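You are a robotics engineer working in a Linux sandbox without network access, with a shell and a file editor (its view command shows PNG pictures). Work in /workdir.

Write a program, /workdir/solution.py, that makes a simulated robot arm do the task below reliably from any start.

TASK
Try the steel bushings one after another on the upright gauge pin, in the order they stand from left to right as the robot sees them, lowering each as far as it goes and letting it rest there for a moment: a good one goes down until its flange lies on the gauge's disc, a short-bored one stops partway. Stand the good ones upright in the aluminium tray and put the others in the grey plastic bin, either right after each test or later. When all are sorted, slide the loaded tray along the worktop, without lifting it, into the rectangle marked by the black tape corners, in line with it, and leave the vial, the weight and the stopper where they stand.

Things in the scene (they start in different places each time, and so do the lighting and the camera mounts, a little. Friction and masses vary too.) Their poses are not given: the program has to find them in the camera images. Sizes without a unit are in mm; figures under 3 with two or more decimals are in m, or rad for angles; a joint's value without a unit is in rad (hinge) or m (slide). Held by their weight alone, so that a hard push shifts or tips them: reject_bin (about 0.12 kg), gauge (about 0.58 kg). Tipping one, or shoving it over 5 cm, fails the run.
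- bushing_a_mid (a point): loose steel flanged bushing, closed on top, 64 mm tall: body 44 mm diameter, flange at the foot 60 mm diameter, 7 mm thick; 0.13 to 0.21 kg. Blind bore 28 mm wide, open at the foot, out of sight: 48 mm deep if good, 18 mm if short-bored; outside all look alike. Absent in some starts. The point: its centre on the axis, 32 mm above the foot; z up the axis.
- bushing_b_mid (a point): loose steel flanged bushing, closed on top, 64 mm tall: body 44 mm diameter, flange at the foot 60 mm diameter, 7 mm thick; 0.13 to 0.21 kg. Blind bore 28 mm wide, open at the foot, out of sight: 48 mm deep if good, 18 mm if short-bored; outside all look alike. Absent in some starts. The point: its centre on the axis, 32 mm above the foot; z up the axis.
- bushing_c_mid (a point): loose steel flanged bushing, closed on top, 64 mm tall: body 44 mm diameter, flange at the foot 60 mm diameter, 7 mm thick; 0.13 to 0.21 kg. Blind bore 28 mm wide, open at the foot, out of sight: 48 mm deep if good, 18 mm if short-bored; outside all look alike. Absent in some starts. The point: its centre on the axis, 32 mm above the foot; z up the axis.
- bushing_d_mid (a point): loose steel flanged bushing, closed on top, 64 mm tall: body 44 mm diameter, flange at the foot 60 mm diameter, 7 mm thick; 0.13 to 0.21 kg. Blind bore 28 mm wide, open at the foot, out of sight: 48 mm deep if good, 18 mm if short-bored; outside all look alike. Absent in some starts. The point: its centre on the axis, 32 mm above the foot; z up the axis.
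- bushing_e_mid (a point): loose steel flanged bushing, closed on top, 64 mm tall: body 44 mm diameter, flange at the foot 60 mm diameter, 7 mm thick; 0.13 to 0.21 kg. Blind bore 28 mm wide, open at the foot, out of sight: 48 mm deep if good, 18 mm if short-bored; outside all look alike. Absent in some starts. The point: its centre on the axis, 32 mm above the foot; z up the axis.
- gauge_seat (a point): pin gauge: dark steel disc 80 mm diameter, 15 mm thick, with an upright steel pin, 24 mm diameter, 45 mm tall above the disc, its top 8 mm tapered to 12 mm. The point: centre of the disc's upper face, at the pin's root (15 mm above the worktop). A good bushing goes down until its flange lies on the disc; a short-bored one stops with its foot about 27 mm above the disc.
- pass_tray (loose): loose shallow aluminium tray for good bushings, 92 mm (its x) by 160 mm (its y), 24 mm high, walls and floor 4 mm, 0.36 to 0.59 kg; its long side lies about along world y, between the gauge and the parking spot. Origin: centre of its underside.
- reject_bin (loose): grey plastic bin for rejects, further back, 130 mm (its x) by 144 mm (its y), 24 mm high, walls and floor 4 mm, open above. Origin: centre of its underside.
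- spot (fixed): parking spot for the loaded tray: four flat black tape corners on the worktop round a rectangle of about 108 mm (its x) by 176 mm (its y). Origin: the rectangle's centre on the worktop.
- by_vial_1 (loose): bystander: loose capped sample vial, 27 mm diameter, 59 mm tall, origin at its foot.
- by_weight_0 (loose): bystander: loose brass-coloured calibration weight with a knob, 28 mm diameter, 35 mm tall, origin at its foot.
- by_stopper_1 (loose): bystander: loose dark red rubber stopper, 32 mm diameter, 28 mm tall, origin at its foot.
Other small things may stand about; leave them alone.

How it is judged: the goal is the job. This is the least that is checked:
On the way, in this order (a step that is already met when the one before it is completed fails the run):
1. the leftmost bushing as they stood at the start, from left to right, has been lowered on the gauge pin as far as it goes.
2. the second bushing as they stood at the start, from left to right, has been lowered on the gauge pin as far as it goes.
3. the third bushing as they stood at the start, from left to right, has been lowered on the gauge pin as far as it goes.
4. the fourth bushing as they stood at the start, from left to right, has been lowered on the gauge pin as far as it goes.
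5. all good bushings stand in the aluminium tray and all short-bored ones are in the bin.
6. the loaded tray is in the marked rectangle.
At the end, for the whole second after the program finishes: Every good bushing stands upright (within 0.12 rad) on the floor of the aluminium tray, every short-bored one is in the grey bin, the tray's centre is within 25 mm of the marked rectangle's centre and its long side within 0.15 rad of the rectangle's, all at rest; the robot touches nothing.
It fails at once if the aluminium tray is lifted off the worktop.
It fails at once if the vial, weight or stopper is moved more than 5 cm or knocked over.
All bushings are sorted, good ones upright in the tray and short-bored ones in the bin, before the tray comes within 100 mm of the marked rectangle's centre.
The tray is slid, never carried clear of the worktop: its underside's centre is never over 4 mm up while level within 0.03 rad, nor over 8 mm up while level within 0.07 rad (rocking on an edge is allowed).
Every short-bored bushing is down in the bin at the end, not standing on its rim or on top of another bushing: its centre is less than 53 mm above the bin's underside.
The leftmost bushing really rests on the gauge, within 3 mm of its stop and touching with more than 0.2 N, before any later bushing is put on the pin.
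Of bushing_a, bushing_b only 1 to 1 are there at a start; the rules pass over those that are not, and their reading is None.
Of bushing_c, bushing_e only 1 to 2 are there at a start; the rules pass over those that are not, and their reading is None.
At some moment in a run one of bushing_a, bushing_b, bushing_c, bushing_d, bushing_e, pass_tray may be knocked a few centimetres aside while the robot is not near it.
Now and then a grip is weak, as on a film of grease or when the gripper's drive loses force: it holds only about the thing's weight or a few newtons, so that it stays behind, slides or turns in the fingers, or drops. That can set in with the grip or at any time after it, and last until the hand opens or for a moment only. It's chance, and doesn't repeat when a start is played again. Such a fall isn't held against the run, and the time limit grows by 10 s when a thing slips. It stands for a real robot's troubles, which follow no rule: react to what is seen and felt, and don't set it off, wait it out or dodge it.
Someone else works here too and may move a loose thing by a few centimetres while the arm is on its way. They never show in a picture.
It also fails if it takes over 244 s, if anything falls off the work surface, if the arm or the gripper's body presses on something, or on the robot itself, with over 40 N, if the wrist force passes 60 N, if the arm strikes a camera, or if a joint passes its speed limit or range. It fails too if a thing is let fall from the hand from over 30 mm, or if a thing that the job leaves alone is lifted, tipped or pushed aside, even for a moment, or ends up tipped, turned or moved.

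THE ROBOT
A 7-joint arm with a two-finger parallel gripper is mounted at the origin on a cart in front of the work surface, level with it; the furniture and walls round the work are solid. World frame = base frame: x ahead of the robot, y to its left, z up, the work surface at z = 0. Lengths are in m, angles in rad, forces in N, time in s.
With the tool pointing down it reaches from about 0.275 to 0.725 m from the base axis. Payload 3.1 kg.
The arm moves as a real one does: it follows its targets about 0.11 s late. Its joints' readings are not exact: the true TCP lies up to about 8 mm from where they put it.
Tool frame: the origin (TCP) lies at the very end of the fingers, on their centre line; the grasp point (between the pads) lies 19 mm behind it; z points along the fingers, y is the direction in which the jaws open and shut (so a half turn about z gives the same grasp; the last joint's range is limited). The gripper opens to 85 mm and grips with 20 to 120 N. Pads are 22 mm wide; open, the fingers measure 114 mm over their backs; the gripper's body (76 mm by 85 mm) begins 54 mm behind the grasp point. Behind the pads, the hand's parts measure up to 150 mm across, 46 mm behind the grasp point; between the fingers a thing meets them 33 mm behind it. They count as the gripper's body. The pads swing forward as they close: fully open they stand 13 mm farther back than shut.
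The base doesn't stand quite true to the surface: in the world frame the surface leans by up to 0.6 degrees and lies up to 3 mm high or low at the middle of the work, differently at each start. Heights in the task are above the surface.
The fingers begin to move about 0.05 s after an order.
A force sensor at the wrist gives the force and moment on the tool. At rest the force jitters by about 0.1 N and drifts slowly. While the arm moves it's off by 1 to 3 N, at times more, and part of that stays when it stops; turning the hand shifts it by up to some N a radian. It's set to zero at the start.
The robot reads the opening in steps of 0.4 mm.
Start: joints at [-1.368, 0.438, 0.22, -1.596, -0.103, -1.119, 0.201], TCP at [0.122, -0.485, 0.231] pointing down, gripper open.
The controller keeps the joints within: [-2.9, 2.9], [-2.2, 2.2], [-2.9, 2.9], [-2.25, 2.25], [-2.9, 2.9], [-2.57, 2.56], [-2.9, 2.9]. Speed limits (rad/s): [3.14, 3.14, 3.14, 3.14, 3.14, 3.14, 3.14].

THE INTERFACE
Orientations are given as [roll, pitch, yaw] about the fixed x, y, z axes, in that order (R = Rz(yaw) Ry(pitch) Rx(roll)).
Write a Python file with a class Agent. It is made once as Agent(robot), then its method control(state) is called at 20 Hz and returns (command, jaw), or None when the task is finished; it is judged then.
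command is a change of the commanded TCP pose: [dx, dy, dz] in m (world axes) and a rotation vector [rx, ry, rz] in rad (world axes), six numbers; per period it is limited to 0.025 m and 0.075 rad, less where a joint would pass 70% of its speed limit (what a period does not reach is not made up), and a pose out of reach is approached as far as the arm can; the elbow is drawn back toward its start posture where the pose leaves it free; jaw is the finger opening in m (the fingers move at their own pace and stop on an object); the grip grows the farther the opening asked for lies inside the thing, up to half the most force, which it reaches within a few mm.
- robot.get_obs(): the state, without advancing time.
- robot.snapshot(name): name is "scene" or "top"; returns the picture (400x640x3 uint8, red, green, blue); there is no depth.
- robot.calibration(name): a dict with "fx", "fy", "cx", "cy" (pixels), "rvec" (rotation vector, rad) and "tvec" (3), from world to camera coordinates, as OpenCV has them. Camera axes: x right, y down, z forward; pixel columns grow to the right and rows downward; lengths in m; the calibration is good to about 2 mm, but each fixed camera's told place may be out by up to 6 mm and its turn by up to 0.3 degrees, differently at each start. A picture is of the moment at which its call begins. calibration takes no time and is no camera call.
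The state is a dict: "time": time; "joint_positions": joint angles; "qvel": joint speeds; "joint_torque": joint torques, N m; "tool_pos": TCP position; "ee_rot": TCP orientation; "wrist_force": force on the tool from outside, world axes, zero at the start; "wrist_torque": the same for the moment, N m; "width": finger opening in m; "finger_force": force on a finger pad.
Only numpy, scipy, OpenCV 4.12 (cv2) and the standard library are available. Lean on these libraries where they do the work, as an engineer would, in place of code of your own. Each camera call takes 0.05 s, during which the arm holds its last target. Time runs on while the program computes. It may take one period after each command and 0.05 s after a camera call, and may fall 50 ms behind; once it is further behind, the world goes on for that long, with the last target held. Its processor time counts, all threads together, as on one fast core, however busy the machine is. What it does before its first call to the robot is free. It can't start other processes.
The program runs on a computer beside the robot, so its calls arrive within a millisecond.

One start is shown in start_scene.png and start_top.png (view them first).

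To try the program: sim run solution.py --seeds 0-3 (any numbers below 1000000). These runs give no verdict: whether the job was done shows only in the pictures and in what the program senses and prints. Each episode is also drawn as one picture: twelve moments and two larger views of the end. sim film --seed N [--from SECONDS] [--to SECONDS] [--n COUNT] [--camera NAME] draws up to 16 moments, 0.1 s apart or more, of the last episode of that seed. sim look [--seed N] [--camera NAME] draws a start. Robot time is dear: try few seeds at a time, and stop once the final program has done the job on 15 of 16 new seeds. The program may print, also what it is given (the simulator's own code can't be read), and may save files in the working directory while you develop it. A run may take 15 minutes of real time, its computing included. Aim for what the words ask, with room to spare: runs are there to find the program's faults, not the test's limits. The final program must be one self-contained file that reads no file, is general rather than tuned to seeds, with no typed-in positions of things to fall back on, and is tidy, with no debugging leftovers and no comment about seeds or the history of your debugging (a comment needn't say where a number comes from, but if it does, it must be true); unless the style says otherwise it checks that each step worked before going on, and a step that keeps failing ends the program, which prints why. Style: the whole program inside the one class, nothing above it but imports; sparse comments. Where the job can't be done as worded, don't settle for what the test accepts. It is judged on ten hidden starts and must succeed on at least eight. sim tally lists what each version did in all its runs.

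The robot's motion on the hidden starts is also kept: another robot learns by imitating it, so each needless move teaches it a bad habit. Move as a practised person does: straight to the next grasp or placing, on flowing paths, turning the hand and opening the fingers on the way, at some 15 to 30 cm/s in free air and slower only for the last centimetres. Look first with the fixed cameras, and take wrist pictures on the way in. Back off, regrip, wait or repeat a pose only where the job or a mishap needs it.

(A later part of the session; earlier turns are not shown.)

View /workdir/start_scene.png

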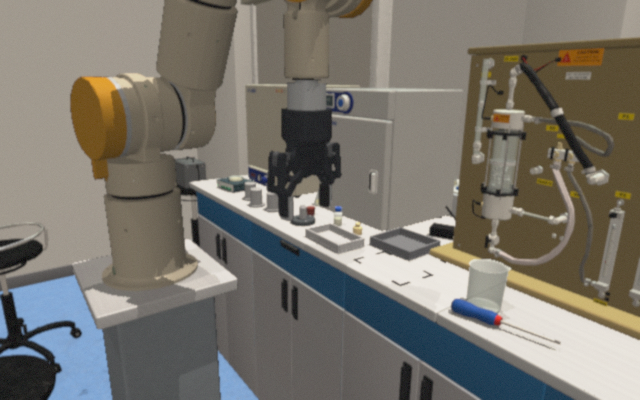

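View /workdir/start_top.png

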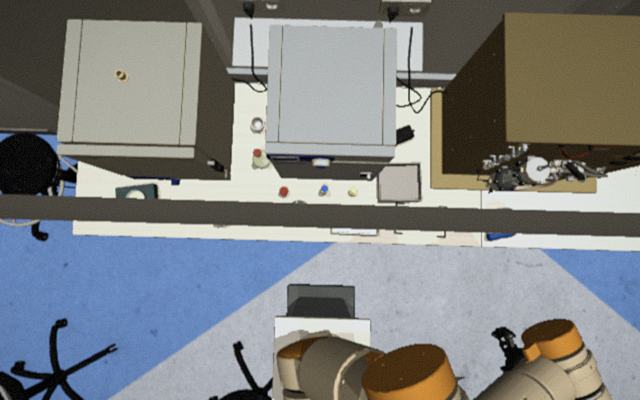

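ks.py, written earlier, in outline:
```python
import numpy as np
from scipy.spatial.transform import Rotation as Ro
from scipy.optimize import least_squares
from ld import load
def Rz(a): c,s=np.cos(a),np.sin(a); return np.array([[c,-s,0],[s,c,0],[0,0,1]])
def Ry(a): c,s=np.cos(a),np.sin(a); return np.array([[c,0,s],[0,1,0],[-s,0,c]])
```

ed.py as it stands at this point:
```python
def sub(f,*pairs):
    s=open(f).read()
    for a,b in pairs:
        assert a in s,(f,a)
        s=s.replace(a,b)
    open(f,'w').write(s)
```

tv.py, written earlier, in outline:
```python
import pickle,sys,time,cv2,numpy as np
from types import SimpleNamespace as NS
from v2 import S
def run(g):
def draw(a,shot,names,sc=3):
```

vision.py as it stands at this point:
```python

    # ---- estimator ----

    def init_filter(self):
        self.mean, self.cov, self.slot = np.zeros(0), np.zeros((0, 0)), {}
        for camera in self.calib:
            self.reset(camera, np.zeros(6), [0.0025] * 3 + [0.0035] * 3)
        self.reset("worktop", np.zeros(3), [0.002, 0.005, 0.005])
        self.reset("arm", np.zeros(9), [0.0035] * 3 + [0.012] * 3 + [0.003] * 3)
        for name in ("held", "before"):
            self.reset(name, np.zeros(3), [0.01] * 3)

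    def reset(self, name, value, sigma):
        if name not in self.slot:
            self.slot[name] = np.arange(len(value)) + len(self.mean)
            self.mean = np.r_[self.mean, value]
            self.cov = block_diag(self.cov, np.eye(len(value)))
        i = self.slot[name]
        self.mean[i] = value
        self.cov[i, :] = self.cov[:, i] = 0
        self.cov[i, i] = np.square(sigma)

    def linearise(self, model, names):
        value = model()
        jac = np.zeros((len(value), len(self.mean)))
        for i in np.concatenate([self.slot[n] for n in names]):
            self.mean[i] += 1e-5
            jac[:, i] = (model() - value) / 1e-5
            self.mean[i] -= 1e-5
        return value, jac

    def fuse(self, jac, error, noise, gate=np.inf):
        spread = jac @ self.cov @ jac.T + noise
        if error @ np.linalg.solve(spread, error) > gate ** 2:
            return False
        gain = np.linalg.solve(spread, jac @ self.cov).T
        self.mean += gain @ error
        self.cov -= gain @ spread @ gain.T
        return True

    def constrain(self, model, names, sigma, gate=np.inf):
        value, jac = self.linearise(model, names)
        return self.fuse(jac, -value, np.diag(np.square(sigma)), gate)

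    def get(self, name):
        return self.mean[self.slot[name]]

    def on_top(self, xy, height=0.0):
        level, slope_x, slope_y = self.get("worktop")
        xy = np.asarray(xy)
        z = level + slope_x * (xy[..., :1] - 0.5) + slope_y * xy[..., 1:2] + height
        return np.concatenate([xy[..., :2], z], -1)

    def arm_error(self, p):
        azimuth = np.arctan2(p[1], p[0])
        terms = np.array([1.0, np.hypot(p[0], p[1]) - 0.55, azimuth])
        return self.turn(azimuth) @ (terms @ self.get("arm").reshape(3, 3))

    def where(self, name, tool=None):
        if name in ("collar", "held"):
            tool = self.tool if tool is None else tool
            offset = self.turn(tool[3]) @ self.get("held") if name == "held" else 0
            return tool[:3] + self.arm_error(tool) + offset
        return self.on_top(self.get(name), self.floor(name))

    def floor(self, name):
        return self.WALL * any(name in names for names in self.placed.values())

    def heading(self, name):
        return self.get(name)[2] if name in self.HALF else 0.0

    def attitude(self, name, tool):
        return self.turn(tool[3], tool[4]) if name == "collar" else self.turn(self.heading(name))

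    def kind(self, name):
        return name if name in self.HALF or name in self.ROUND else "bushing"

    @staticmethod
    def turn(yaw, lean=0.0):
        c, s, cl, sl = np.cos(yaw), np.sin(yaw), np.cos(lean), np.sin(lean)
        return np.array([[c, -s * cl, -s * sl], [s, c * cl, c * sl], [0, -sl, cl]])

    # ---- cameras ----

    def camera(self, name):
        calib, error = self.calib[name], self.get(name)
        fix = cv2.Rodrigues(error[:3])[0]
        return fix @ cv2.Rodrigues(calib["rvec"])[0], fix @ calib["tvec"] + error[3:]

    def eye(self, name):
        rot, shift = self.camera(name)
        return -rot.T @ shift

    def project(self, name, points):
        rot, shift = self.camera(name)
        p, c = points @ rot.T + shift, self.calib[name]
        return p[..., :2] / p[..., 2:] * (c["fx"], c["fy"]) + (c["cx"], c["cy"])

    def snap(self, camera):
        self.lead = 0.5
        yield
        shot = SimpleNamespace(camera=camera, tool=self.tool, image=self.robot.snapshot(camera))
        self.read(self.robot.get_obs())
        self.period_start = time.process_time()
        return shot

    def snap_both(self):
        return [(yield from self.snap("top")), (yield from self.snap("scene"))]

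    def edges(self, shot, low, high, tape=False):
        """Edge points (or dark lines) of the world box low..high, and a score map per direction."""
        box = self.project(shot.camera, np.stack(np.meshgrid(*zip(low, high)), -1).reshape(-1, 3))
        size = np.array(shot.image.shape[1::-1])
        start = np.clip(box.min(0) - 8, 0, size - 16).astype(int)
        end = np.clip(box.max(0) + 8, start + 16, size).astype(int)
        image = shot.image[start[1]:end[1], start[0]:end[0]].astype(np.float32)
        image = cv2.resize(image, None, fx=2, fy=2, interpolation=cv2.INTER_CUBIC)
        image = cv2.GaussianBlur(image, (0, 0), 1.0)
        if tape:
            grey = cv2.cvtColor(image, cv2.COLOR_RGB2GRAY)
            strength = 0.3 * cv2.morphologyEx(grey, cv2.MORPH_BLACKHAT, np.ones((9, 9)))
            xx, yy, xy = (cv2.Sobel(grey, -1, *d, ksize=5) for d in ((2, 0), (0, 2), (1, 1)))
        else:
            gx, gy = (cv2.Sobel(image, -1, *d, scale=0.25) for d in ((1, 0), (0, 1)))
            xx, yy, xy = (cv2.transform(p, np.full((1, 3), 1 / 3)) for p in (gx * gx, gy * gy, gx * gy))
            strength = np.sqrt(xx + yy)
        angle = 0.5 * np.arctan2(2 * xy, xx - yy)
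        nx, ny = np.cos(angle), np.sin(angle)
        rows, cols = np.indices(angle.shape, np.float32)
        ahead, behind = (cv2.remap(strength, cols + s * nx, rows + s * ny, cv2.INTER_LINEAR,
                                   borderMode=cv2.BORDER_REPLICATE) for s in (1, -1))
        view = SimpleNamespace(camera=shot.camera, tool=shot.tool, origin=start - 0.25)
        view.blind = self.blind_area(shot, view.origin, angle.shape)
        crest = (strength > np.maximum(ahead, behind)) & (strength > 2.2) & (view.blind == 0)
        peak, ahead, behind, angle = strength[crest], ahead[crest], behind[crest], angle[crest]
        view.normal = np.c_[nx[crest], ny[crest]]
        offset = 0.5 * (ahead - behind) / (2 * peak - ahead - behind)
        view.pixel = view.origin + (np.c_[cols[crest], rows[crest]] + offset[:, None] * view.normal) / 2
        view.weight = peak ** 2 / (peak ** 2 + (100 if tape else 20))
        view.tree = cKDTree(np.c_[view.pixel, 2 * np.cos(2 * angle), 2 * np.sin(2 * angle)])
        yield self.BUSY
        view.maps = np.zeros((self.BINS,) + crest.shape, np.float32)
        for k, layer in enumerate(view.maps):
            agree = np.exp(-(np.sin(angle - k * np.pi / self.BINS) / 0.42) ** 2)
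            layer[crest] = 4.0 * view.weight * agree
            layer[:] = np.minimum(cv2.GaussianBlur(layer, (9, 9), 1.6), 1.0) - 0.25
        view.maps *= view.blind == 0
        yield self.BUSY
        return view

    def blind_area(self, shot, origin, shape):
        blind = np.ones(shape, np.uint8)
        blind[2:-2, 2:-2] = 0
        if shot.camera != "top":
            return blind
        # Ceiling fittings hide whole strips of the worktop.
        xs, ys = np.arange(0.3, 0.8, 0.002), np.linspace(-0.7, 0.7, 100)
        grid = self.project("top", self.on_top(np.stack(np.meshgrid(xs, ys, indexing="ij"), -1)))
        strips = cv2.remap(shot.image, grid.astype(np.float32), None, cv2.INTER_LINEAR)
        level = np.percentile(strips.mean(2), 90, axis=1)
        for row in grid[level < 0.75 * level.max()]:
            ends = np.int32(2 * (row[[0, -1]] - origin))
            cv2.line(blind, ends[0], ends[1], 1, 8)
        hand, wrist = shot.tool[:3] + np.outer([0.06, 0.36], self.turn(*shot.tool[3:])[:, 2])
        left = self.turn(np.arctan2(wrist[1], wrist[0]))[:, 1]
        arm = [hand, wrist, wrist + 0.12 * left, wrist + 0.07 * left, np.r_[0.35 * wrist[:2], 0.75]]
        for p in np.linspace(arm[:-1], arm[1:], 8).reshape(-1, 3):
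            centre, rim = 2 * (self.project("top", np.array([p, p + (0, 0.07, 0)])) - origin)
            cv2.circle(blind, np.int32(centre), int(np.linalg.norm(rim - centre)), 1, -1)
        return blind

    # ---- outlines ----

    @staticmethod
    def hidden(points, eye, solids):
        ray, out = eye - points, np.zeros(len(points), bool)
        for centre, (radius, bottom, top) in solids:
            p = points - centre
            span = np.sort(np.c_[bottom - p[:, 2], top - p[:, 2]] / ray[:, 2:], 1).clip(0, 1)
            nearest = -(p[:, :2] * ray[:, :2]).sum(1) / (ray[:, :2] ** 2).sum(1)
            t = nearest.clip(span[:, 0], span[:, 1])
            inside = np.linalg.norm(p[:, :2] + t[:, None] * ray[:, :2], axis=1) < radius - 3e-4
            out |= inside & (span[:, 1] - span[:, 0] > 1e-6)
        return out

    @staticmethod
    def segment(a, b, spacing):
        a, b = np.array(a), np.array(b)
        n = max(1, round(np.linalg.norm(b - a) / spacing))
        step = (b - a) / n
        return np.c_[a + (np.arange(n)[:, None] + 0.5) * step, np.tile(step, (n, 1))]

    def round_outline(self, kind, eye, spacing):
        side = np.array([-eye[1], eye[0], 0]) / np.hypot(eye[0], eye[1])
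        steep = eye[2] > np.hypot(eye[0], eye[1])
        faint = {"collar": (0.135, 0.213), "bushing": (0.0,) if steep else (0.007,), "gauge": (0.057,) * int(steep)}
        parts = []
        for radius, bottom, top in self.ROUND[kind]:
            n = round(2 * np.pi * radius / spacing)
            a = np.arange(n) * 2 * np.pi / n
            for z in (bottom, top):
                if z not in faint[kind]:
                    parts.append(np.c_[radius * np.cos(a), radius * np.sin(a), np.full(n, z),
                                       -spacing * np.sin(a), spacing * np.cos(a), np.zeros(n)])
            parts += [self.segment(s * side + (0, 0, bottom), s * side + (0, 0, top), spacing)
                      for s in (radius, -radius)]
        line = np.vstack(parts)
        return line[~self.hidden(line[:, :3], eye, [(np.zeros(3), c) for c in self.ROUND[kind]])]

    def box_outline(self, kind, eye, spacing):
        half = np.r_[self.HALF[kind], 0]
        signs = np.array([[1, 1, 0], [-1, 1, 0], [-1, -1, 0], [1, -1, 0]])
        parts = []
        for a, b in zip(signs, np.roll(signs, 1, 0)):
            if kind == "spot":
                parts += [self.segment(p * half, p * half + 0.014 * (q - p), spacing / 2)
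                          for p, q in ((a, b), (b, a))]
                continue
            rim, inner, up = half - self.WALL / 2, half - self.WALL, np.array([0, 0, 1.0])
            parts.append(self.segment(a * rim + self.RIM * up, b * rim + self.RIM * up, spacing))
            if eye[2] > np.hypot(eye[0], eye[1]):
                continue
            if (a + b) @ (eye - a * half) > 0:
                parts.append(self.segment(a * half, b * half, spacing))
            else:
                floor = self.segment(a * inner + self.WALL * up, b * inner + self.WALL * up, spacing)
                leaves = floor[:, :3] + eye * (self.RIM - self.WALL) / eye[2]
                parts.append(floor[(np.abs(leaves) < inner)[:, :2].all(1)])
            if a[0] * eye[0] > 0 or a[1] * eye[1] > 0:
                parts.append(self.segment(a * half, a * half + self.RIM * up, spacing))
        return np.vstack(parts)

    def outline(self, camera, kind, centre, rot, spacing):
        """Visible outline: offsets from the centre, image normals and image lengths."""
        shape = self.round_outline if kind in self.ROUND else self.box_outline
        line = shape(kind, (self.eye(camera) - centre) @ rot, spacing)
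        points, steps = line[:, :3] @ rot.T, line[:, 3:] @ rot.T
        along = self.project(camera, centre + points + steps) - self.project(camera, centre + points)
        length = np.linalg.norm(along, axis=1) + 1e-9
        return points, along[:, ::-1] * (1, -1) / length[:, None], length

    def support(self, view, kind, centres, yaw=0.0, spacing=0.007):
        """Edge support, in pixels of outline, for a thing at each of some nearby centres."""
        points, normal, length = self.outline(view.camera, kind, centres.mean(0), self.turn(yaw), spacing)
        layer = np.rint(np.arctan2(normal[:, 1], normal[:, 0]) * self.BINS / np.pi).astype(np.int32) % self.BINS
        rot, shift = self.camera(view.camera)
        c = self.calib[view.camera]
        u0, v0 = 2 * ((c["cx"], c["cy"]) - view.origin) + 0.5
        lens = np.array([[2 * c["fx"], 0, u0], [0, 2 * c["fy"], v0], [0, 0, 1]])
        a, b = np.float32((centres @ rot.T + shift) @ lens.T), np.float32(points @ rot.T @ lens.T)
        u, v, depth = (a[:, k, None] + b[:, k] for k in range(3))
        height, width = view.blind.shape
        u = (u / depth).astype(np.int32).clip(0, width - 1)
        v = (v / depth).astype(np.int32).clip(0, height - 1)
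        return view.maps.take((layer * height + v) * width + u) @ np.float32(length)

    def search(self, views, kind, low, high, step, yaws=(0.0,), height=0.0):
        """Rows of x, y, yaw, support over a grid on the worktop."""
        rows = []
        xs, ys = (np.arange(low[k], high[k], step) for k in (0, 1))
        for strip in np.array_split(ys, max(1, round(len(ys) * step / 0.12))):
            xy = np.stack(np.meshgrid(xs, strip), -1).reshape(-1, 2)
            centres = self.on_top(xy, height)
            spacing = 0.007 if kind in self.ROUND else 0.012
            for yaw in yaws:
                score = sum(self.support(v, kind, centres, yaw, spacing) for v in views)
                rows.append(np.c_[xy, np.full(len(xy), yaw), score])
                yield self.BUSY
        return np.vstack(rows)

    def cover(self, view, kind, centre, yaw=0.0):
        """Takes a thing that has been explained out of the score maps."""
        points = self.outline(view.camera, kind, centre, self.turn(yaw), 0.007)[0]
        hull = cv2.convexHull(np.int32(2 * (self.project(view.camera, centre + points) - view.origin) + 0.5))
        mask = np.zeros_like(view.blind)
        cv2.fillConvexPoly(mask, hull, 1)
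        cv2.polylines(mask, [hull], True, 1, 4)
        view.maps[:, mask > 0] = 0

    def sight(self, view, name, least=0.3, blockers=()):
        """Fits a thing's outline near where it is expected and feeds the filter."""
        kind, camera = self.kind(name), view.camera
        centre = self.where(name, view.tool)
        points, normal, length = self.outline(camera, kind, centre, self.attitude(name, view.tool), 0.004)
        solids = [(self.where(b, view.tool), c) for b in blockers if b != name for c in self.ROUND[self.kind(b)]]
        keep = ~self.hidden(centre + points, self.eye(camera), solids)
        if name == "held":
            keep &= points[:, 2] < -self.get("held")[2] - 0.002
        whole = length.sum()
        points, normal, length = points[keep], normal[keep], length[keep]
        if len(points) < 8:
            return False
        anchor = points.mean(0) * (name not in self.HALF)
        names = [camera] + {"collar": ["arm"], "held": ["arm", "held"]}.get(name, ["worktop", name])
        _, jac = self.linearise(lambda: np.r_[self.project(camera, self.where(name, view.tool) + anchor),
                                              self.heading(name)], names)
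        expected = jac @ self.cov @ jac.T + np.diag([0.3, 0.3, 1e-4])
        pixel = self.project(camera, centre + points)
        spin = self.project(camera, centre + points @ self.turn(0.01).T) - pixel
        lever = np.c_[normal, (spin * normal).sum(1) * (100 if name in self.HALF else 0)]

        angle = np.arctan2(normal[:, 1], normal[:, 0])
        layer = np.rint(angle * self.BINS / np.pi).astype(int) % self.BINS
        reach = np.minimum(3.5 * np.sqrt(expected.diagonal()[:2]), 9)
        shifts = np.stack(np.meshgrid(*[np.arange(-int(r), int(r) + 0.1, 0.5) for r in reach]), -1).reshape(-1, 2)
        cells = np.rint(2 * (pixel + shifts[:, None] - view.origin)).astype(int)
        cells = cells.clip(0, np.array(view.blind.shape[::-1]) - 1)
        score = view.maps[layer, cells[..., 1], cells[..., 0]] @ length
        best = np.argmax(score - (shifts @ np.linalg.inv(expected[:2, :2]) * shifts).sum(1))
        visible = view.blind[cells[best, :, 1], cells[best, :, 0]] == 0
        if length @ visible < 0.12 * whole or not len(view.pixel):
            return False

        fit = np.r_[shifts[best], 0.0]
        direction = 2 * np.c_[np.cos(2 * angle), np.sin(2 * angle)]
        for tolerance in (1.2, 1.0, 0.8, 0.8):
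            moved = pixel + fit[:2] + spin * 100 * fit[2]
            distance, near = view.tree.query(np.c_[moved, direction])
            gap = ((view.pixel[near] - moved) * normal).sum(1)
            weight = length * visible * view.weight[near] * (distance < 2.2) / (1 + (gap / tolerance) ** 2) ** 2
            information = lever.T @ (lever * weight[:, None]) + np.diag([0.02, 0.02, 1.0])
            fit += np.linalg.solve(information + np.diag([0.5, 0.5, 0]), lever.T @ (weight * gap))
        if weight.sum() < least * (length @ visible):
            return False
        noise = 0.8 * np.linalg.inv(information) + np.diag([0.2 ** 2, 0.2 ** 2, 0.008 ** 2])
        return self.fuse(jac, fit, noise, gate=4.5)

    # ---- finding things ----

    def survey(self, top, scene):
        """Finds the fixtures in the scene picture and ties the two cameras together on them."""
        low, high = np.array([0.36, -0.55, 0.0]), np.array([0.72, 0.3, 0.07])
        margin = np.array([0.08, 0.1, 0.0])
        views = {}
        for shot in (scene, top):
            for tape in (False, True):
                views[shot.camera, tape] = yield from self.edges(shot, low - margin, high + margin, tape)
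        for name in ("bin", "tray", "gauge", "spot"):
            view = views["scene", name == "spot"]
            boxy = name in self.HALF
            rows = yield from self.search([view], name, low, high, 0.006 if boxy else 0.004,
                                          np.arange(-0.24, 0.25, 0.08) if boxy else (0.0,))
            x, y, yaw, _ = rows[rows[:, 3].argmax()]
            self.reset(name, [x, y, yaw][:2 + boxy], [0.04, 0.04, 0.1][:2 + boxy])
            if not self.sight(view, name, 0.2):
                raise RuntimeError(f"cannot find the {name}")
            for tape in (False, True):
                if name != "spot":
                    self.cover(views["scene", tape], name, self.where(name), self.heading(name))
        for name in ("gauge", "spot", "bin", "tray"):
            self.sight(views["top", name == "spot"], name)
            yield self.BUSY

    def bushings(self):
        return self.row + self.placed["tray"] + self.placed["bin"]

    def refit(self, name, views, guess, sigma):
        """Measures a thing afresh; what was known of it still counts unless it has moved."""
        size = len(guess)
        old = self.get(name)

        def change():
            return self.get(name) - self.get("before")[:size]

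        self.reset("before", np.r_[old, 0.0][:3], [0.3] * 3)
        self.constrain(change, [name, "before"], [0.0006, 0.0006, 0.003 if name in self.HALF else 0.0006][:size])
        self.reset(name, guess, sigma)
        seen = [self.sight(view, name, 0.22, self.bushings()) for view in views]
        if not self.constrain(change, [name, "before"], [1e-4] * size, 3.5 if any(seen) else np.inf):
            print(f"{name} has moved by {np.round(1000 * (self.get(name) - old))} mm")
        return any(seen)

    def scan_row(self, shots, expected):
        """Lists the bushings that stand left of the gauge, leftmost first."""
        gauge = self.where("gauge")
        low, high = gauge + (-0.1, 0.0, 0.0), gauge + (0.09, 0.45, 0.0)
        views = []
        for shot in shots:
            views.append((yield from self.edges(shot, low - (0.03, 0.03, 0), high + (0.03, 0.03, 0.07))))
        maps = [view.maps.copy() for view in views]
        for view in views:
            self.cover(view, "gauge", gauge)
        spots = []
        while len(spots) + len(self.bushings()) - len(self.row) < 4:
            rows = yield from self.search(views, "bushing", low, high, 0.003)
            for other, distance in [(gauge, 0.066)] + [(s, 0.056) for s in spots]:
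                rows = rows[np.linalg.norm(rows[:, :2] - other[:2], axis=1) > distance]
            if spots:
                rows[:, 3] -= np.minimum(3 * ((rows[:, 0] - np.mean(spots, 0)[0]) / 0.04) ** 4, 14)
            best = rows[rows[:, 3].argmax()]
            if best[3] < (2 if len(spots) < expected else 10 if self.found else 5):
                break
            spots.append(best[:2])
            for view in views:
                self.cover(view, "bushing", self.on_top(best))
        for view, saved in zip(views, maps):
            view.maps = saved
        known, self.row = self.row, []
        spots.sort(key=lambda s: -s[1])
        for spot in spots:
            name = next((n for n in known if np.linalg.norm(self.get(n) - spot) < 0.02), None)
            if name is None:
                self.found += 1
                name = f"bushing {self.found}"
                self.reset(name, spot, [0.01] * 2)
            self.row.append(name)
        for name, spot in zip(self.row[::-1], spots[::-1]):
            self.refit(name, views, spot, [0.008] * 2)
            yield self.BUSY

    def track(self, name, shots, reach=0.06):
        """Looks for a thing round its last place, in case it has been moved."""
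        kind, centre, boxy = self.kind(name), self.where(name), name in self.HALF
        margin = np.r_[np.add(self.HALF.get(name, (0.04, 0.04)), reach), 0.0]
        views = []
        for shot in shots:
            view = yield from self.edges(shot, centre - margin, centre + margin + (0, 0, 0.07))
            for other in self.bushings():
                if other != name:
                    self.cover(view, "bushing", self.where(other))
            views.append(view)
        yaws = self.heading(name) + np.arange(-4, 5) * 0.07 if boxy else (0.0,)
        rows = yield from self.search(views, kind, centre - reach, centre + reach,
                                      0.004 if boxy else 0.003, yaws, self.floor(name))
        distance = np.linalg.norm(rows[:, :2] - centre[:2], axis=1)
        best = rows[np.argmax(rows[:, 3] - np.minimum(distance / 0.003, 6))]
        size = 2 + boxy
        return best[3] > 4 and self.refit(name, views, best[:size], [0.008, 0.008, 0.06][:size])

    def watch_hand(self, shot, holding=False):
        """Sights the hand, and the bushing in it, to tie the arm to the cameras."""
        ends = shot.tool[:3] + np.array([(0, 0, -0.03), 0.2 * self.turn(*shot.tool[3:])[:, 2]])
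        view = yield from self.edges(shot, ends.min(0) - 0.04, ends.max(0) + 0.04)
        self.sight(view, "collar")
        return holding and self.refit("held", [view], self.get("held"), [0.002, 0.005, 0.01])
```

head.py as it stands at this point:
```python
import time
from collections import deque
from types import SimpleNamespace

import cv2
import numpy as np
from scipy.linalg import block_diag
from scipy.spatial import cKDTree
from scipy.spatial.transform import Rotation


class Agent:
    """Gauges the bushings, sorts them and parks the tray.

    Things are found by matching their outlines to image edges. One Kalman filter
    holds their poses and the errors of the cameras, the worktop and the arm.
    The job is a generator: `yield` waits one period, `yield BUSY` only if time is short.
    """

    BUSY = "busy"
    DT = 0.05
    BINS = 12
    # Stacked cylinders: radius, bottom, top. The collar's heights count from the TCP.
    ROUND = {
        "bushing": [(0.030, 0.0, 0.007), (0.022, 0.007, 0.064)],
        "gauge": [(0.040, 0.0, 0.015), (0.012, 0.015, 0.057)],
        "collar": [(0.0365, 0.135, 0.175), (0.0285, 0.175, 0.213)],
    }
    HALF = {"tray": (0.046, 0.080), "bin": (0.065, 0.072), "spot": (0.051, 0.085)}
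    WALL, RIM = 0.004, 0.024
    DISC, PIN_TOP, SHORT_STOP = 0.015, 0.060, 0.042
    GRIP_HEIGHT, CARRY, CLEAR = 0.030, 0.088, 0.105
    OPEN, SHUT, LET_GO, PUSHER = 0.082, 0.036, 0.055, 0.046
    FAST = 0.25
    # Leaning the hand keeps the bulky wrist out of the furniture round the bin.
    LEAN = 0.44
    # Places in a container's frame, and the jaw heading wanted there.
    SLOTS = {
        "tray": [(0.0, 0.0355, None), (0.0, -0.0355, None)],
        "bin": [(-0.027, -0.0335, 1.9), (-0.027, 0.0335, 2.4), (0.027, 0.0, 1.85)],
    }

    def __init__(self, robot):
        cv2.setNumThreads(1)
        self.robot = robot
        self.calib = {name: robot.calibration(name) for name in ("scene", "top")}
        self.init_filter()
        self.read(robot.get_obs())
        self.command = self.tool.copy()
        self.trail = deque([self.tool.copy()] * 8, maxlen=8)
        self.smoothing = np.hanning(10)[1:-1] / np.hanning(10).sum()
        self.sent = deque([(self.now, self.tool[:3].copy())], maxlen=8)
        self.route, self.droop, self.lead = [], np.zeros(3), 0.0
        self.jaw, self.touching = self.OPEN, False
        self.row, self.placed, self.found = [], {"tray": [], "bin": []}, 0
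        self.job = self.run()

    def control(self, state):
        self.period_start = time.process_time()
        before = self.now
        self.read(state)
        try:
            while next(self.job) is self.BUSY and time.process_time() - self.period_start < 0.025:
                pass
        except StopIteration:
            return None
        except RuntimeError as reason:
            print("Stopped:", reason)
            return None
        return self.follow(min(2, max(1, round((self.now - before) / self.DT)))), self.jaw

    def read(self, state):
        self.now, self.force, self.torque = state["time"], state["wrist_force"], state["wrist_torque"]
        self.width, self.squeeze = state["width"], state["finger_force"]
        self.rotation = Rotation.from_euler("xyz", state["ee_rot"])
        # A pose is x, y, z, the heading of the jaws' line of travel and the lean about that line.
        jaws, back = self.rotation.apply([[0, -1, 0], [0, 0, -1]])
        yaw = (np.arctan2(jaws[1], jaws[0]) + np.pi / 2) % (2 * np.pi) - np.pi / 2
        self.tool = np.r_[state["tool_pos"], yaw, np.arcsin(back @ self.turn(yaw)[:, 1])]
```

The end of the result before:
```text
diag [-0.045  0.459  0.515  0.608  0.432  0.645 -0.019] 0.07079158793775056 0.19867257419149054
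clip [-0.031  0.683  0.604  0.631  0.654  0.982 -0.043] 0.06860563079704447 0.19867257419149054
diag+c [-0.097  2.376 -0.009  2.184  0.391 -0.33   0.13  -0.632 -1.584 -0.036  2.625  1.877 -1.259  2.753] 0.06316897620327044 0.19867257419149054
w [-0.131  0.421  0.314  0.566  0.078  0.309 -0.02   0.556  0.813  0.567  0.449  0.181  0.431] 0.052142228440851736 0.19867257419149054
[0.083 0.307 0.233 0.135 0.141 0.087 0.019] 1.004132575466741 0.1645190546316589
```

```bash
cd /workdir; cat > k3.py <<'E'
from ks import *
import sys,itertools
OB={'inc':([.612,-.153,0],[1,.17,.425]),'handle':([.595,-.135,.13],[1,-.105,.21]),'knob':([.592,-.015,.35],[1,.05,.42]),'board':([.622,-1,0],[1,-.375,.52]),'base':([.596,-1,0],[1,-.346,.037]),'tube':([.60,-1,.25],[1,-.415,.5]),'cyl':([.553,-1,.1],[1,-.478,.4])}
def body(q,w=.055):
    o,_=fk(q); p,R=o[-1]; H=[]
    for s,a,b in [(0,.011,w/2+.014),(.035,.011,w/2+.016),(.053,.016,w/2+.032),(.09,.016,.067),(.115,.016,.067),(.075,.038,.03),(.13,.038,.03),(.175,.036,.02),(.25,.034,.02)]:
        H+=[p+R@[i*a,j*b,-s] for i in(-1,0,1) for j in np.linspace(-1,1,7)]
    p,R=o[4]; a=np.arange(16)*np.pi/8
    W=np.concatenate([p+np.outer(np.cos(a),R[:,0])*.056+np.outer(np.sin(a),R[:,2])*.056+R[:,1]*t for t in np.linspace(-.115,.068,9)])
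    return np.array(H),W
def clear(q,w=.055):
    best=(9,'')
    for nm,P in zip('HW',body(q,w)):
        for n,(lo,hi) in OB.items():
            d=np.maximum(np.array(lo)-P,P-hi); d=np.where(d.max(1)>0,np.linalg.norm(np.maximum(d,0),axis=1),d.max(1)).min()
            best=min(best,(d,nm+n))
    return best
def turn(y,l): c,s,cl,sl=np.cos(y),np.sin(y),np.cos(l),np.sin(l); return np.array([[c,-s*cl,-s*sl],[s,c*cl,c*sl],[0,-sl,cl]])
G=np.array([0,.5,.5,.5,.5,.5,0])
def go(q,a,b,v,dwell=0,rot=1.0):
    n=max(1,int(max(np.linalg.norm((b-a)[:3])/v,np.linalg.norm((b-a)[3:])/rot)/.05)); Q=[]
    for P in list(np.linspace(a,b,n+1)[1:])+[b]*int(dwell/.05):
        Rt=turn(*P[3:])@[[0,1,0],[1,0,0],[0,0,-1]]
        for it in range(3):
            o,J=fk(q); e=np.r_[P[:3]-o[-1][0],Ro.from_matrix(Rt@o[-1][1].T).as_rotvec()]; Ji=np.linalg.pinv(J)
            q=q+Ji@e+((np.eye(7)-Ji@J)@(G*(q0-q))*.05 if it==0 else 0)
        Q.append(q)
    return Q
def trip(al,pg,pb,slot,b,via=None):
    S=np.array([.122,-.485,.231,.25,0]); off=lambda p:np.r_[-turn(p,0)[:2,1]*.019*np.sin(al)]
    pts=[(np.array([.43,-.15,.2,.6,al/2]),.25,0),(np.r_[.49,.4,.105,pg,al],.25,2),(np.r_[.50,.085,.118,pg,al],.25,0),(np.r_[.50,.085,.072,pg,al],.03,.5),(np.r_[.50,.085,.118,pg,al],.2,0)]
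    key=(al,pg)
    if key not in cache:
        q=q0;a=S
        for P,v,d in pts: q=go(q,a,P,v,d)[-1]; a=P
        cache[key]=q,a
    q,a=cache[key]; xy=b+slot+off(pb); Q=[q]
    W=[(np.r_[min(xy[0],.55),xy[1]+.03,.118,pb,al],.25,0)] if via else []
    for P,v,d in W+[(np.r_[xy,.118,pb,al],.25,0),(np.r_[xy,.034,pb,al],.07,.4),(np.r_[xy,.105,pb,al],.2,0)]+W+[(np.r_[.49,.3,.105,pg,al],.25,0)]:
        Q+=go(Q[-1],a,P,v,d); a=P
    Q=np.array(Q); c=min(clear(q) for q in Q[::2])
    return '%4.0f %-8s v%.1f'%(c[0]*1e3,c[1],abs(np.diff(Q,axis=0)).max()/.05)
cache={}
if __name__=='__main__':
  S=load(2)['st']; print([clear(s[0]['joint_positions'],.043) for s in S[-4:]])
  for name,slot,phis in [('FR',(-.027,-.0335),(.8,1.3,1.9,2.4)),('FL',(-.027,.0335),(.8,1.3,1.9,2.4,2.9)),('FC',(.027,0),(.8,1.3,1.6,1.85,2.4))]:
    for al in (0,.2,.3):
      for pb in (phis if al else phis[:3:2]):
        print(name,al,pb,'|'.join(trip(al,.8,pb,slot,np.array(b),name=='FC') for b in [(.615,-.257),(.63,-.24),(.63,-.275)]),flush=True)
E
OMP_NUM_THREADS=1 python3 k3.py
```

```text
[(np.float64(0.010840411389512639), 'Hinc'), (np.float64(0.006999134515762859), 'Hhandle'), (np.float64(0.0007909158407742867), 'Hhandle'), (np.float64(0.0001887115427288144), 'Hhandle')]
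FR 0 0.8  -13 Hinc     v0.8| -27 Hinc     v0.8| -21 Hinc     v0.9
FR 0 1.9   -6 Winc     v1.1| -20 Winc     v1.2| -12 Winc     v1.1
FR 0.2 0.8  -13 Hhandle  v0.6| -19 Hinc     v0.6| -15 Hinc     v0.7
FR 0.2 1.3   -4 Hhandle  v0.9| -13 Hhandle  v0.9| -11 Hhandle  v0.9
FR 0.2 1.9    6 Hhandle  v1.4|  -7 Hhandle  v1.4|  -4 Hbase    v1.3
FR 0.2 2.4    4 Hhandle  v1.7|  -6 Hhandle  v1.7|  -4 Hboard   v1.7
FR 0.3 0.8  -10 Hhandle  v0.7| -16 Hinc     v0.6| -14 Hhandle  v0.7
FR 0.3 1.3    0 Hhandle  v1.0| -13 Hhandle  v1.0|  -5 Hhandle  v1.0
FR 0.3 1.9   12 Hhandle  v1.6|  -1 Hhandle  v1.6|  -3 Hbase    v1.5
FR 0.3 2.4   11 Hhandle  v2.0|  -3 Hhandle  v1.9|  -5 Hboard   v1.9
FL 0 0.8  -41 Winc     v0.7| -44 Winc     v0.7| -48 Winc     v0.7
FL 0 1.9  -32 Winc     v1.3| -43 Winc     v1.3| -43 Winc     v1.2
FL 0.2 0.8  -14 Hinc     v0.6| -30 Hinc     v0.6| -22 Hinc     v0.6
FL 0.2 1.3  -11 Hhandle  v1.0| -14 Hinc     v1.0| -14 Hhandle  v0.9
FL 0.2 1.9   -2 Hhandle  v1.5| -13 Hhandle  v1.6| -10 Hhandle  v1.5
FL 0.2 2.4   -8 Hhandle  v1.7| -12 Hhandle  v1.6| -13 Hhandle  v1.7
FL 0.2 2.9  -13 Hhandle  v1.6| -23 Winc     v1.6| -14 Hhandle  v1.6
FL 0.3 0.8  -14 Hhandle  v0.7| -25 Hinc     v0.6| -20 Hinc     v0.7
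FL 0.3 1.3   -5 Hhandle  v1.1| -15 Hhandle  v1.1| -10 Hhandle  v1.0
FL 0.3 1.9    5 Hhandle  v1.7|  -9 Hhandle  v1.8|  -4 Hhandle  v1.6
FL 0.3 2.4   -2 Hhandle  v1.9|  -9 Hhandle  v1.8|  -7 Hhandle  v1.9
FL 0.3 2.9  -10 Hhandle  v1.8| -14 Hhandle  v1.7| -13 Hhandle  v1.8
FC 0 0.8  -37 Winc     v1.6| -55 Winc     v1.7| -24 Winc     v1.9
FC 0 1.6  -38 Winc     v1.6| -54 Winc     v1.7| -23 Winc     v1.9
FC 0.2 0.8  -36 Winc     v1.2| -47 Winc     v1.1| -54 Winc     v1.2
FC 0.2 1.3  -27 Winc     v1.1| -37 Winc     v1.1| -34 Winc     v1.2
FC 0.2 1.6  -29 Winc     v1.3| -39 Winc     v1.4| -15 Winc     v1.3
FC 0.2 1.85  -17 Winc     v1.6| -35 Winc     v1.7|  -4 Winc     v1.5
FC 0.2 2.4    6 Winc     v1.7| -12 Winc     v1.7|  -3 Wboard   v1.7
FC 0.3 0.8  -10 Winc     v1.0| -22 Winc     v1.0| -24 Winc     v1.1
FC 0.3 1.3    7 Winc     v1.1|  -3 Winc     v1.1|  -9 Winc     v1.1
FC 0.3 1.6    4 Winc     v1.5|  -6 Winc     v1.6| -12 Winc     v1.4
FC 0.3 1.85   -3 Winc     v1.8| -13 Winc     v1.9|   9 Winc     v1.7
FC 0.3 2.4   -2 Wboard   v1.9|   6 Wboard   v1.9| -19 Wboard   v2.0
```

```bash
cd /workdir; python3 - <<'E'
from ed import sub
sub('k3.py',("W=[(np.r_[min(xy[0],.55),xy[1]+.03,.118,pb,al],.25,0)] if via else []","W=[(np.r_[.51,b[1]+.06,.118,pg+(pb-pg)*via,al],.25,0)]"),(",[.596,-1,0],",",[.596,-1,0],") if 0 else ("'base':([.596,-1,0],[1,-.346,.037]),",""))
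E
cat > k4.py <<'E'
from k3 import *
from multiprocessing import Pool
def f(a):
    name,slot,al,pb,via=a; return '%s %.2f %.2f %.1f '%(name,al,pb,via)+'|'.join(trip(al,.8,pb,slot,np.array(b),via) for b in [(.615,-.257),(.63,-.24),(.63,-.275)])
J=[(n,s,al,pb,via) for n,s,ph in [('FR',(-.027,-.0335),(.8,1.2,1.6,1.9)),('FL',(-.027,.0335),(.8,1.2,2.3)),('FC',(.027,0),(1.3,1.57,1.85))] for al in (.28,.36,.44) for pb in ph for via in (.7,)]
for r in Pool(4).map(f,J): print(r)
E
OMP_NUM_THREADS=1 python3 k4.py
```

```text
FR 0.28 0.80 0.7   28 Winc     v0.8|  20 Winc     v0.9|  12 Winc     v1.0
FR 0.28 1.20 0.7   39 Winc     v1.0|  30 Winc     v1.0|  22 Winc     v1.0
FR 0.28 1.60 0.7   36 Hboard   v1.3|  29 Winc     v1.4|  13 Hboard   v1.3
FR 0.28 1.90 0.7   26 Hboard   v1.6|  28 Winc     v1.6|   2 Hboard   v1.5
FR 0.36 0.80 0.7   40 Hhandle  v0.8|  25 Hinc     v0.8|  39 Winc     v0.8
FR 0.36 1.20 0.7   50 Hhandle  v1.2|  34 Hinc     v1.2|  28 Hboard   v1.1
FR 0.36 1.60 0.7   39 Hboard   v1.7|  44 Hboard   v1.7|  16 Hboard   v1.6
FR 0.36 1.90 0.7   28 Hboard   v2.1|  35 Hboard   v2.2|   7 Hboard   v2.0
FR 0.44 0.80 0.7   42 Hhandle  v0.9|  25 Hinc     v0.9|  42 Hboard   v0.9
FR 0.44 1.20 0.7   51 Hboard   v1.5|  37 Hinc     v1.4|  27 Hboard   v1.4
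FR 0.44 1.60 0.7   41 Hboard   v7.3|  45 Hboard   v13.9|  19 Hboard   v6.5
FR 0.44 1.90 0.7   32 Hboard   v2.9|  35 Hboard   v2.7|  10 Hboard   v2.7
FL 0.28 0.80 0.7    2 Hinc     v1.0| -13 Hinc     v0.9|  11 Hinc     v0.9
FL 0.28 1.20 0.7    7 Hinc     v1.0| -10 Hinc     v1.0|  19 Hinc     v0.9
FL 0.28 2.30 0.7   21 Winc     v2.0|  12 Winc     v2.0|  18 Winc     v1.8
FL 0.36 0.80 0.7    2 Hinc     v0.9| -13 Hinc     v0.9|   6 Hinc     v0.9
FL 0.36 1.20 0.7   10 Hinc     v1.2|  -6 Hinc     v1.2|  19 Hinc     v1.1
FL 0.36 2.30 0.7   48 Hinc     v2.7|  26 Hinc     v2.7|  47 Winc     v2.5
FL 0.44 0.80 0.7    1 Hinc     v0.9| -16 Hinc     v0.9|   3 Hinc     v0.9
FL 0.44 1.20 0.7   15 Hinc     v1.4|  -2 Hinc     v1.3|  19 Hinc     v1.4
FL 0.44 2.30 0.7   47 Hinc     v2.2|  25 Hinc     v2.2|  49 Hboard   v2.2
FC 0.28 1.30 0.7    1 Winc     v1.1|  -9 Winc     v1.1| -17 Winc     v1.0
FC 0.28 1.57 0.7   -2 Winc     v1.3| -11 Winc     v1.3| -16 Winc     v1.2
FC 0.28 1.85 0.7   -7 Winc     v1.6| -20 Winc     v1.6|   3 Winc     v1.5
FC 0.36 1.30 0.7   17 Hinc     v1.3|  -1 Hinc     v1.3|  13 Winc     v1.2
FC 0.36 1.57 0.7   26 Hinc     v1.7|   7 Hinc     v1.7|  11 Winc     v1.6
FC 0.36 1.85 0.7   21 Winc     v2.0|  11 Winc     v2.1|  18 Winc     v1.9
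FC 0.44 1.30 0.7   18 Hinc     v1.6|  -1 Hinc     v1.5|  30 Hinc     v1.5
FC 0.44 1.57 0.7   27 Hinc     v5.4|   9 Hinc     v4.1|  33 Hboard   v4.3
FC 0.44 1.85 0.7   37 Hinc     v2.5|  17 Hinc     v2.5|  20 Hboard   v2.6
```

```bash
cd /workdir; cat > k4.py <<'E'
from k3 import *
import k3
from multiprocessing import Pool
def f(a):
    name,slot,al,pb,via=a; return '%s %.2f %.2f %.1f '%(name,al,pb,via)+'|'.join(trip(al,.8,pb,slot,np.array(b),via) for b in [(.615,-.257),(.63,-.24),(.63,-.275),(.60,-.245)])
J=[(n,s,al,pb,via) for n,s,ph in [('FL',(-.027,.0335),(1.6,1.8,2.0)),('FC',(.027,0),(1.7,1.85))] for al in (.36,.39) for pb in ph for via in (.7,1)]
for r in Pool(4).map(f,J): print(r)
trip(.38,.8,1,(0,0),np.array([.6,-.26]),1)
for x in (.48,.51):
  for ph,al in ((0,0),(np.pi,0)):
    q,a=k3.cache[(.38,.8)]; out=[]
    for P,v,d in [(np.r_[x,-.17,.118,.8,.38],.25,0),(np.r_[x,-.17,.034,.8,.38],.07,.4),(np.r_[x,-.17,.105,.8,.38],.2,0),(np.r_[x,0,.105,ph,al],.25,0),(np.r_[x,0,.012,ph,al],.1,0),(np.r_[.495,-.275,.012,ph,al],.1,.5)]:
        Q=go(q,a,P,v,d); q=Q[-1]; a=P; c=min(clear(k,.046) for k in Q); out.append('%d %s'%(c[0]*1e3,c[1]))
    print(x,ph,out)
E
OMP_NUM_THREADS=1 python3 k4.py
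```

```text
FL 0.36 1.60 0.7   25 Hinc     v1.7|   6 Hhandle  v1.7|  30 Hinc     v1.6|  27 Hhandle  v1.8
FL 0.36 1.60 1.0   25 Hinc     v2.2|   6 Hhandle  v2.2|  30 Hinc     v2.0|  27 Hhandle  v2.2
FL 0.36 1.80 0.7   31 Hinc     v2.0|   9 Hinc     v2.0|  36 Hinc     v1.8|  35 Hinc     v2.0
FL 0.36 1.80 1.0   31 Hinc     v2.6|   9 Hinc     v2.6|  36 Hinc     v2.4|  35 Hinc     v2.7
FL 0.36 2.00 0.7   36 Hinc     v2.2|  14 Hinc     v2.3|  45 Hinc     v2.1|  40 Hhandle  v2.3
FL 0.36 2.00 1.0   36 Hinc     v2.8|  14 Hinc     v2.8|  45 Hinc     v2.7|  40 Hhandle  v2.8
FL 0.39 1.60 0.7   26 Hinc     v2.1|   8 Hhandle  v2.1|  30 Hinc     v1.9|  28 Hhandle  v2.6
FL 0.39 1.60 1.0   26 Hinc     v2.8|   8 Hhandle  v2.9|  30 Hinc     v2.6|  28 Hhandle  v2.9
FL 0.39 1.80 0.7   31 Hinc     v2.5|   9 Hinc     v2.5|  37 Hinc     v2.3|  35 Hinc     v2.7
FL 0.39 1.80 1.0   31 Hinc     v3.5|   9 Hinc     v3.7|  37 Hinc     v3.2|  35 Hinc     v3.7
FL 0.39 2.00 0.7   36 Hinc     v2.9|  13 Hinc     v3.0|  45 Hinc     v2.7|  40 Hhandle  v3.0
FL 0.39 2.00 1.0   36 Hinc     v4.2|  13 Hinc     v4.2|  45 Hinc     v4.0|  40 Hhandle  v4.2
FC 0.36 1.70 0.7   28 Winc     v1.8|   9 Hinc     v1.9|   9 Winc     v1.7|  25 Hinc     v1.9
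FC 0.36 1.70 1.0   30 Winc     v2.4|  12 Hinc     v2.4|  11 Winc     v2.2|  26 Hinc     v2.4
FC 0.36 1.85 0.7   21 Winc     v2.0|  11 Winc     v2.1|  18 Winc     v1.9|  29 Hinc     v2.1
FC 0.36 1.85 1.0   23 Winc     v2.7|  13 Winc     v2.7|  18 Winc     v2.5|  30 Hinc     v2.8
FC 0.39 1.70 0.7   29 Hinc     v2.3|   9 Hinc     v2.3|  23 Winc     v2.1|  26 Hinc     v2.3
FC 0.39 1.70 1.0   32 Hinc     v3.1|  13 Hinc     v3.2|  28 Winc     v2.9|  27 Hinc     v3.2
FC 0.39 1.85 0.7   35 Hinc     v2.6|  15 Hinc     v2.7|  21 Hboard   v2.4|  30 Hinc     v2.7
FC 0.39 1.85 1.0   37 Hinc     v3.7|  19 Hinc     v3.9|  21 Hboard   v3.3|  31 Hinc     v3.9
0.48 0 ['78 Hinc', '80 Hhandle', '80 Hhandle', '64 Hinc', '55 Wknob', '23 Winc']
0.48 3.141592653589793 ['78 Hinc', '80 Hhandle', '80 Hhandle', '51 Wknob', '42 Wknob', '39 Hhandle']
0.51 0 ['50 Hhandle', '50 Hhandle', '50 Hhandle', '34 Hinc', '24 Wknob', '19 Wknob']
0.51 3.141592653589793 ['50 Hhandle', '50 Hhandle', '50 Hhandle', '26 Wknob', '12 Wknob', '13 Wknob']
```

```bash
cd /workdir; python3 - <<'E'
from ed import sub
sub('vision.py',('''        hand, wrist = shot.tool[:3] + np.outer([0.06, 0.36], self.turn(*shot.tool[3:])[:, 2])
        left = self.turn(np.arctan2(wrist[1], wrist[0]))[:, 1]
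        arm = [hand, wrist, wrist + 0.12 * left, wrist + 0.07 * left, np.r_[0.35 * wrist[:2], 0.75]]
        for p in np.linspace(arm[:-1], arm[1:], 8).reshape(-1, 3):
            centre, rim = 2 * (self.project("top", np.array([p, p + (0, 0.07, 0)])) - origin)
            cv2.circle(blind, np.int32(centre), int(np.linalg.norm(rim - centre)), 1, -1)
        return blind
''','''        for a, b, radius in self.limbs(shot):
            ends = 2 * (self.project("top", np.array([a, b, b + (0, radius, 0)])) - origin)
            cv2.line(blind, np.int32(ends[0]), np.int32(ends[1]), 1, int(2 * np.linalg.norm(ends[2] - ends[1])))
        return blind

    def limbs(self, shot):
        """The forearm, wrist and hand as capsules."""
        q, tip = shot.joints, shot.tool[:3]
        jaws, _, back = self.turn(*shot.tool[3:]).T
        frame = Rotation.from_euler("ZYZ", q[:3]) * Rotation.from_euler("YZ", [-q[3], q[4]])
        _, left, forearm = frame.as_matrix().T
        wrist = tip + 0.36 * back
        capsules = [(tip + 0.1 * back, wrist, 0.042), (wrist - 0.01 * left, wrist + 0.11 * left, 0.065),
                    (wrist + 0.074 * left, wrist + 0.074 * left - 0.35 * forearm, 0.065)]
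        return capsules + [(tip + 0.04 * s * jaws, tip + 0.05 * s * jaws + 0.11 * back, 0.022) for s in (1, -1)]
'''),("tool=self.tool, image","tool=self.tool, joints=self.joints, image"))
sub('head.py',('''self.width, self.squeeze = state["width"], state["finger_force"]''','''self.width, self.squeeze, self.joints = state["width"], state["finger_force"], state["joint_positions"]'''))
s=open('tv.py').read(); s=s[:s.index("if __name__")]
s+='''def mk(s):
    D=pickle.load(open(f'd/p1_s{s}.pkl','rb'))
    a=Agent.__new__(Agent); a.calib=D['cal']; a.init_filter(); a.row,a.placed,a.found=[],{'tray':[],'bin':[]},0
    sh=[]
    for c,st,im in D['ims']:
        a.read(st); sh.append(NS(camera=c,image=im,tool=a.tool,joints=a.joints))
    return a,sh
'''
open('tv.py','w').write(s)
E
cat > tv3.py <<'E'
from tv import *
np.set_printoptions(suppress=True,linewidth=250,precision=1)
R=[]
for s in S:
    a,sh=mk(s); run(a.survey(sh[0],sh[2])); run(a.scan_row([sh[0],sh[2]],3))
    out=[]
    def fu(j,e,n,gate=0): out.append(e*[1,1,100]); return True
    a.fuse=fu; r=[]
    for n in ('gauge','tray','bin','spot'):
        for shot in (sh[2],sh[0]):
            v=run(a.edges(shot,[.35,-.55,0],[.75,.55,.07],n=='spot')); r.append(out[-1] if a.sight(v,n) else np.full(3,np.nan))
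    v=run(a.edges(sh[2],[.1,-.55,.3],[.4,-.2,.5])); r.append(out[-1] if a.sight(v,'collar') else np.full(3,np.nan))
    R.append(r); print('%2d'%s,len(a.row),' |'.join(' '.join('%4.1f'%x for x in (k if 1<i<8 else k[:2])) for i,k in enumerate(r)))
print(np.nanmean(R,0).T.round(2),np.nanstd(R,0).T.round(2),sep='\n')
E
OMP_NUM_THREADS=1 python3 tv3.py
```

```text
 0 3 -0.0 -0.1 | 0.1 -0.1 | 0.3 -0.2  1.0 |-0.2  0.4 -1.1 | 0.1  0.2  0.9 |-0.0 -0.2 -0.9 |-0.1 -0.0 -0.7 | 0.0 -0.0  0.8 | 2.2  1.3
 1 3  0.2 -0.1 |-0.0  0.2 | 0.0  0.1  0.6 |-0.1  0.0 -0.4 | 0.1  0.0 -0.6 | 0.0  0.0  1.1 | 0.0 -0.2 -0.1 | 0.1  0.1  0.0 |-0.4  2.5
 2 4 -0.3 -0.1 | 0.1 -0.2 | 0.5 -0.2 -0.9 |-0.2  0.5  0.9 |-0.4 -0.4 -1.1 | 0.3 -0.1  2.0 |-0.1  0.6 -0.8 |-0.2 -0.3  0.5 | 0.0  2.0
 3 3 -0.1  0.2 |-0.0 -0.1 |-0.0  0.0  1.0 | 0.2  1.2  0.1 |-0.1 -0.1  0.1 | nan  nan  nan | 0.1 -0.0 -0.4 | 0.1 -0.0 -0.1 |-0.7  1.1
 4 3 -0.1 -0.2 | 0.1 -0.2 | 0.2 -0.3 -1.8 |-0.3  0.4  1.2 | 0.5  0.1 -0.7 |-0.2  0.3 -0.0 |-0.5 -0.0  0.3 | 0.2 -0.2  0.1 |-1.7  4.0
11 3  0.0  0.4 |-0.1 -0.1 | 0.1 -0.2 -0.0 | 0.0  0.0  0.1 |-0.2 -0.4 -1.0 | 0.2 -2.0 -0.6 | 0.3  0.6  0.2 |-0.2 -0.1 -0.4 |-1.5  0.9
12 4 -0.0  0.2 | 0.0 -0.0 | 0.6  0.0 -1.1 |-0.2  0.4  1.5 | 0.4 -0.2 -0.7 |-0.1  0.2  0.8 |-0.8  0.2  0.1 | 0.2 -0.4 -0.2 |-1.2  3.7
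20 3  0.0 -0.5 | 0.1  0.1 |-0.8 -0.2  0.7 |-0.0 -0.1  1.2 | 0.4 -0.2 -0.2 | 0.0  0.2  0.2 |-0.3  0.1  0.6 |-0.0 -0.2 -0.4 | 0.6  1.3
23 3 -0.2  0.2 | 0.0 -0.2 |-0.2 -0.2  1.0 |-0.0  0.1 -2.2 |-0.6 -0.1 -1.6 | 0.4 -0.4 -1.1 | 0.3 -0.1  0.5 |-0.2  0.1 -0.3 | 0.3  1.7
25 4  0.0 -0.1 |-0.0  0.0 | 0.3 -0.0  0.1 |-0.4  0.2  0.3 | 0.1  0.2  0.6 |-0.2  0.0  0.2 |-0.5 -0.2 -0.4 | 0.3 -0.1  0.3 |-0.5  2.6
29 3 -0.1 -0.0 |-0.0 -0.1 | 0.4 -0.2 -1.8 |-0.4  0.3  1.3 | 0.5 -0.0 -0.6 |-0.3  0.2  1.4 |-0.9  0.0  0.0 | 0.3 -0.3  0.7 | 1.4  3.0
32 3 -0.1  0.1 |-0.0 -0.0 |-0.1  0.2  0.3 | 0.0 -0.2 -1.0 |-0.0 -0.1 -0.4 | nan  nan  nan | 0.2 -0.1  0.3 | 0.0  0.2 -0.2 |-1.4  1.2
43 4  0.2 -0.2 |-0.2  0.3 |-0.4  0.5 -1.6 | 0.6 -0.4 -0.1 | 1.0 -0.3 -0.7 |-0.2  0.2 -0.0 |-0.5 -0.4 -0.1 | 0.1 -0.1  0.4 | 0.5  2.7
44 4  0.1 -0.0 |-0.0  0.1 | 0.4 -0.0 -0.5 |-0.2  0.4 -1.1 | 0.2 -0.0 -0.9 | nan  nan  nan |-0.3 -0.1  0.6 | 0.1 -0.1 -0.2 | 1.8  0.8
45 3 -0.1  0.3 |-0.0 -0.1 |-0.4 -0.5 -0.4 | 0.4 -0.0 -0.0 | 0.6  0.4 -1.2 |-0.5  0.2  0.9 |-0.6 -0.3 -0.4 | 0.1 -0.1  0.3 |-0.3  2.9
50 4 -0.4 -0.1 | 0.3 -0.3 | 0.5 -0.2  0.4 |-0.5  0.6 -1.0 |-0.2 -0.1  0.3 | 0.1 -0.1  0.2 |-0.3  0.2 -0.4 | 0.1 -0.3  0.7 |-2.0  1.7
52 3  0.1 -0.0 |-0.0  0.0 |-0.6 -0.0  0.1 | 0.3 -0.5 -0.4 | 0.4 -0.2 -1.7 |-0.2  0.2  1.4 | 0.0  0.1 -0.4 |-0.0 -0.0  0.1 | 0.1  2.1
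56 4  0.3  0.1 |-0.3  0.3 | 0.1  0.1 -1.0 |-0.3  0.3 -0.8 | 0.2 -0.0  0.4 | nan  nan  nan |-0.5 -0.2  0.0 | 0.3 -0.2 -0.2 | 1.9  1.7
62 4 -0.1 -0.1 | 0.1 -0.1 | 0.2  0.1 -0.8 |-0.1  0.0 -0.9 | 0.1  0.1 -0.4 |-0.0  0.0  0.7 |-0.2 -0.2  0.5 | 0.1  0.0 -0.2 | 0.8  2.6
65 3  0.1  0.0 |-0.2  0.0 | 0.0  0.0 -0.3 | 0.3 -0.2  0.9 | 0.1 -0.1  0.2 |-0.2  0.2  0.7 |-0.4 -0.0  0.4 | 0.2 -0.1  0.0 |-0.6  1.7
66 3 -0.2  0.1 |-0.1  0.1 |-0.2  0.2  3.6 | 0.2 -0.1 -1.2 | 0.2  0.0 -1.2 |-0.1  0.0  0.8 | 0.1 -0.1 -0.5 | 0.2 -0.1 -0.1 | 0.0  1.5
67 4  0.1 -0.4 | 0.1  0.1 |-0.4 -0.2 -0.7 | 0.2 -0.2  0.1 |-0.5 -0.2 -1.2 | 0.1 -0.1  0.7 | 0.6  0.3 -0.1 |-0.3  0.2 -0.1 | 0.2  1.7
68 4  0.6 -0.4 |-0.2  0.7 | 0.2  0.1  0.1 |-0.1  0.2  0.6 |-0.0  0.0 -0.3 | nan  nan  nan |-0.6  0.0  0.2 | 0.2 -0.2 -0.0 |-0.1  1.0
70 3  0.1 -0.4 | 0.0  0.1 |-0.6  0.3  0.7 | 0.2 -0.4 -0.4 | 0.3 -0.4 -0.9 | 0.1  0.1 -0.5 | 0.1  0.1 -0.0 |-0.1 -0.0  0.3 |-0.8  2.1
76 3 -0.2 -0.0 | 0.1 -0.1 | 0.1 -0.2 -0.2 |-0.0  0.2 -0.1 | 0.5  0.2 -0.7 |-0.4  0.2  0.6 |-0.9 -0.2  0.3 | 0.2 -0.2  0.3 |-0.6  2.0
77 3 -0.2 -0.2 | 0.2 -0.2 | 0.1  0.3 -0.1 |-0.1 -0.3  0.4 |-0.0 -0.1 -0.5 | nan  nan  nan | 0.3 -0.1 -0.2 | 0.1  0.2 -0.3 |-1.1  0.4
[[-0.  -0.   0.  -0.   0.1 -0.1 -0.2  0.1 -0.1]
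 [-0.1  0.  -0.   0.1 -0.1 -0.  -0.  -0.1  1.9]
 [ 0.   0.  -0.1 -0.1 -0.5  0.4 -0.   0.1  0. ]]
[[0.2 0.1 0.4 0.3 0.3 0.2 0.4 0.2 1.1]
 [0.2 0.2 0.2 0.4 0.2 0.5 0.2 0.2 0.9]
 [0.  0.  1.1 0.9 0.7 0.8 0.4 0.3 0. ]]
```

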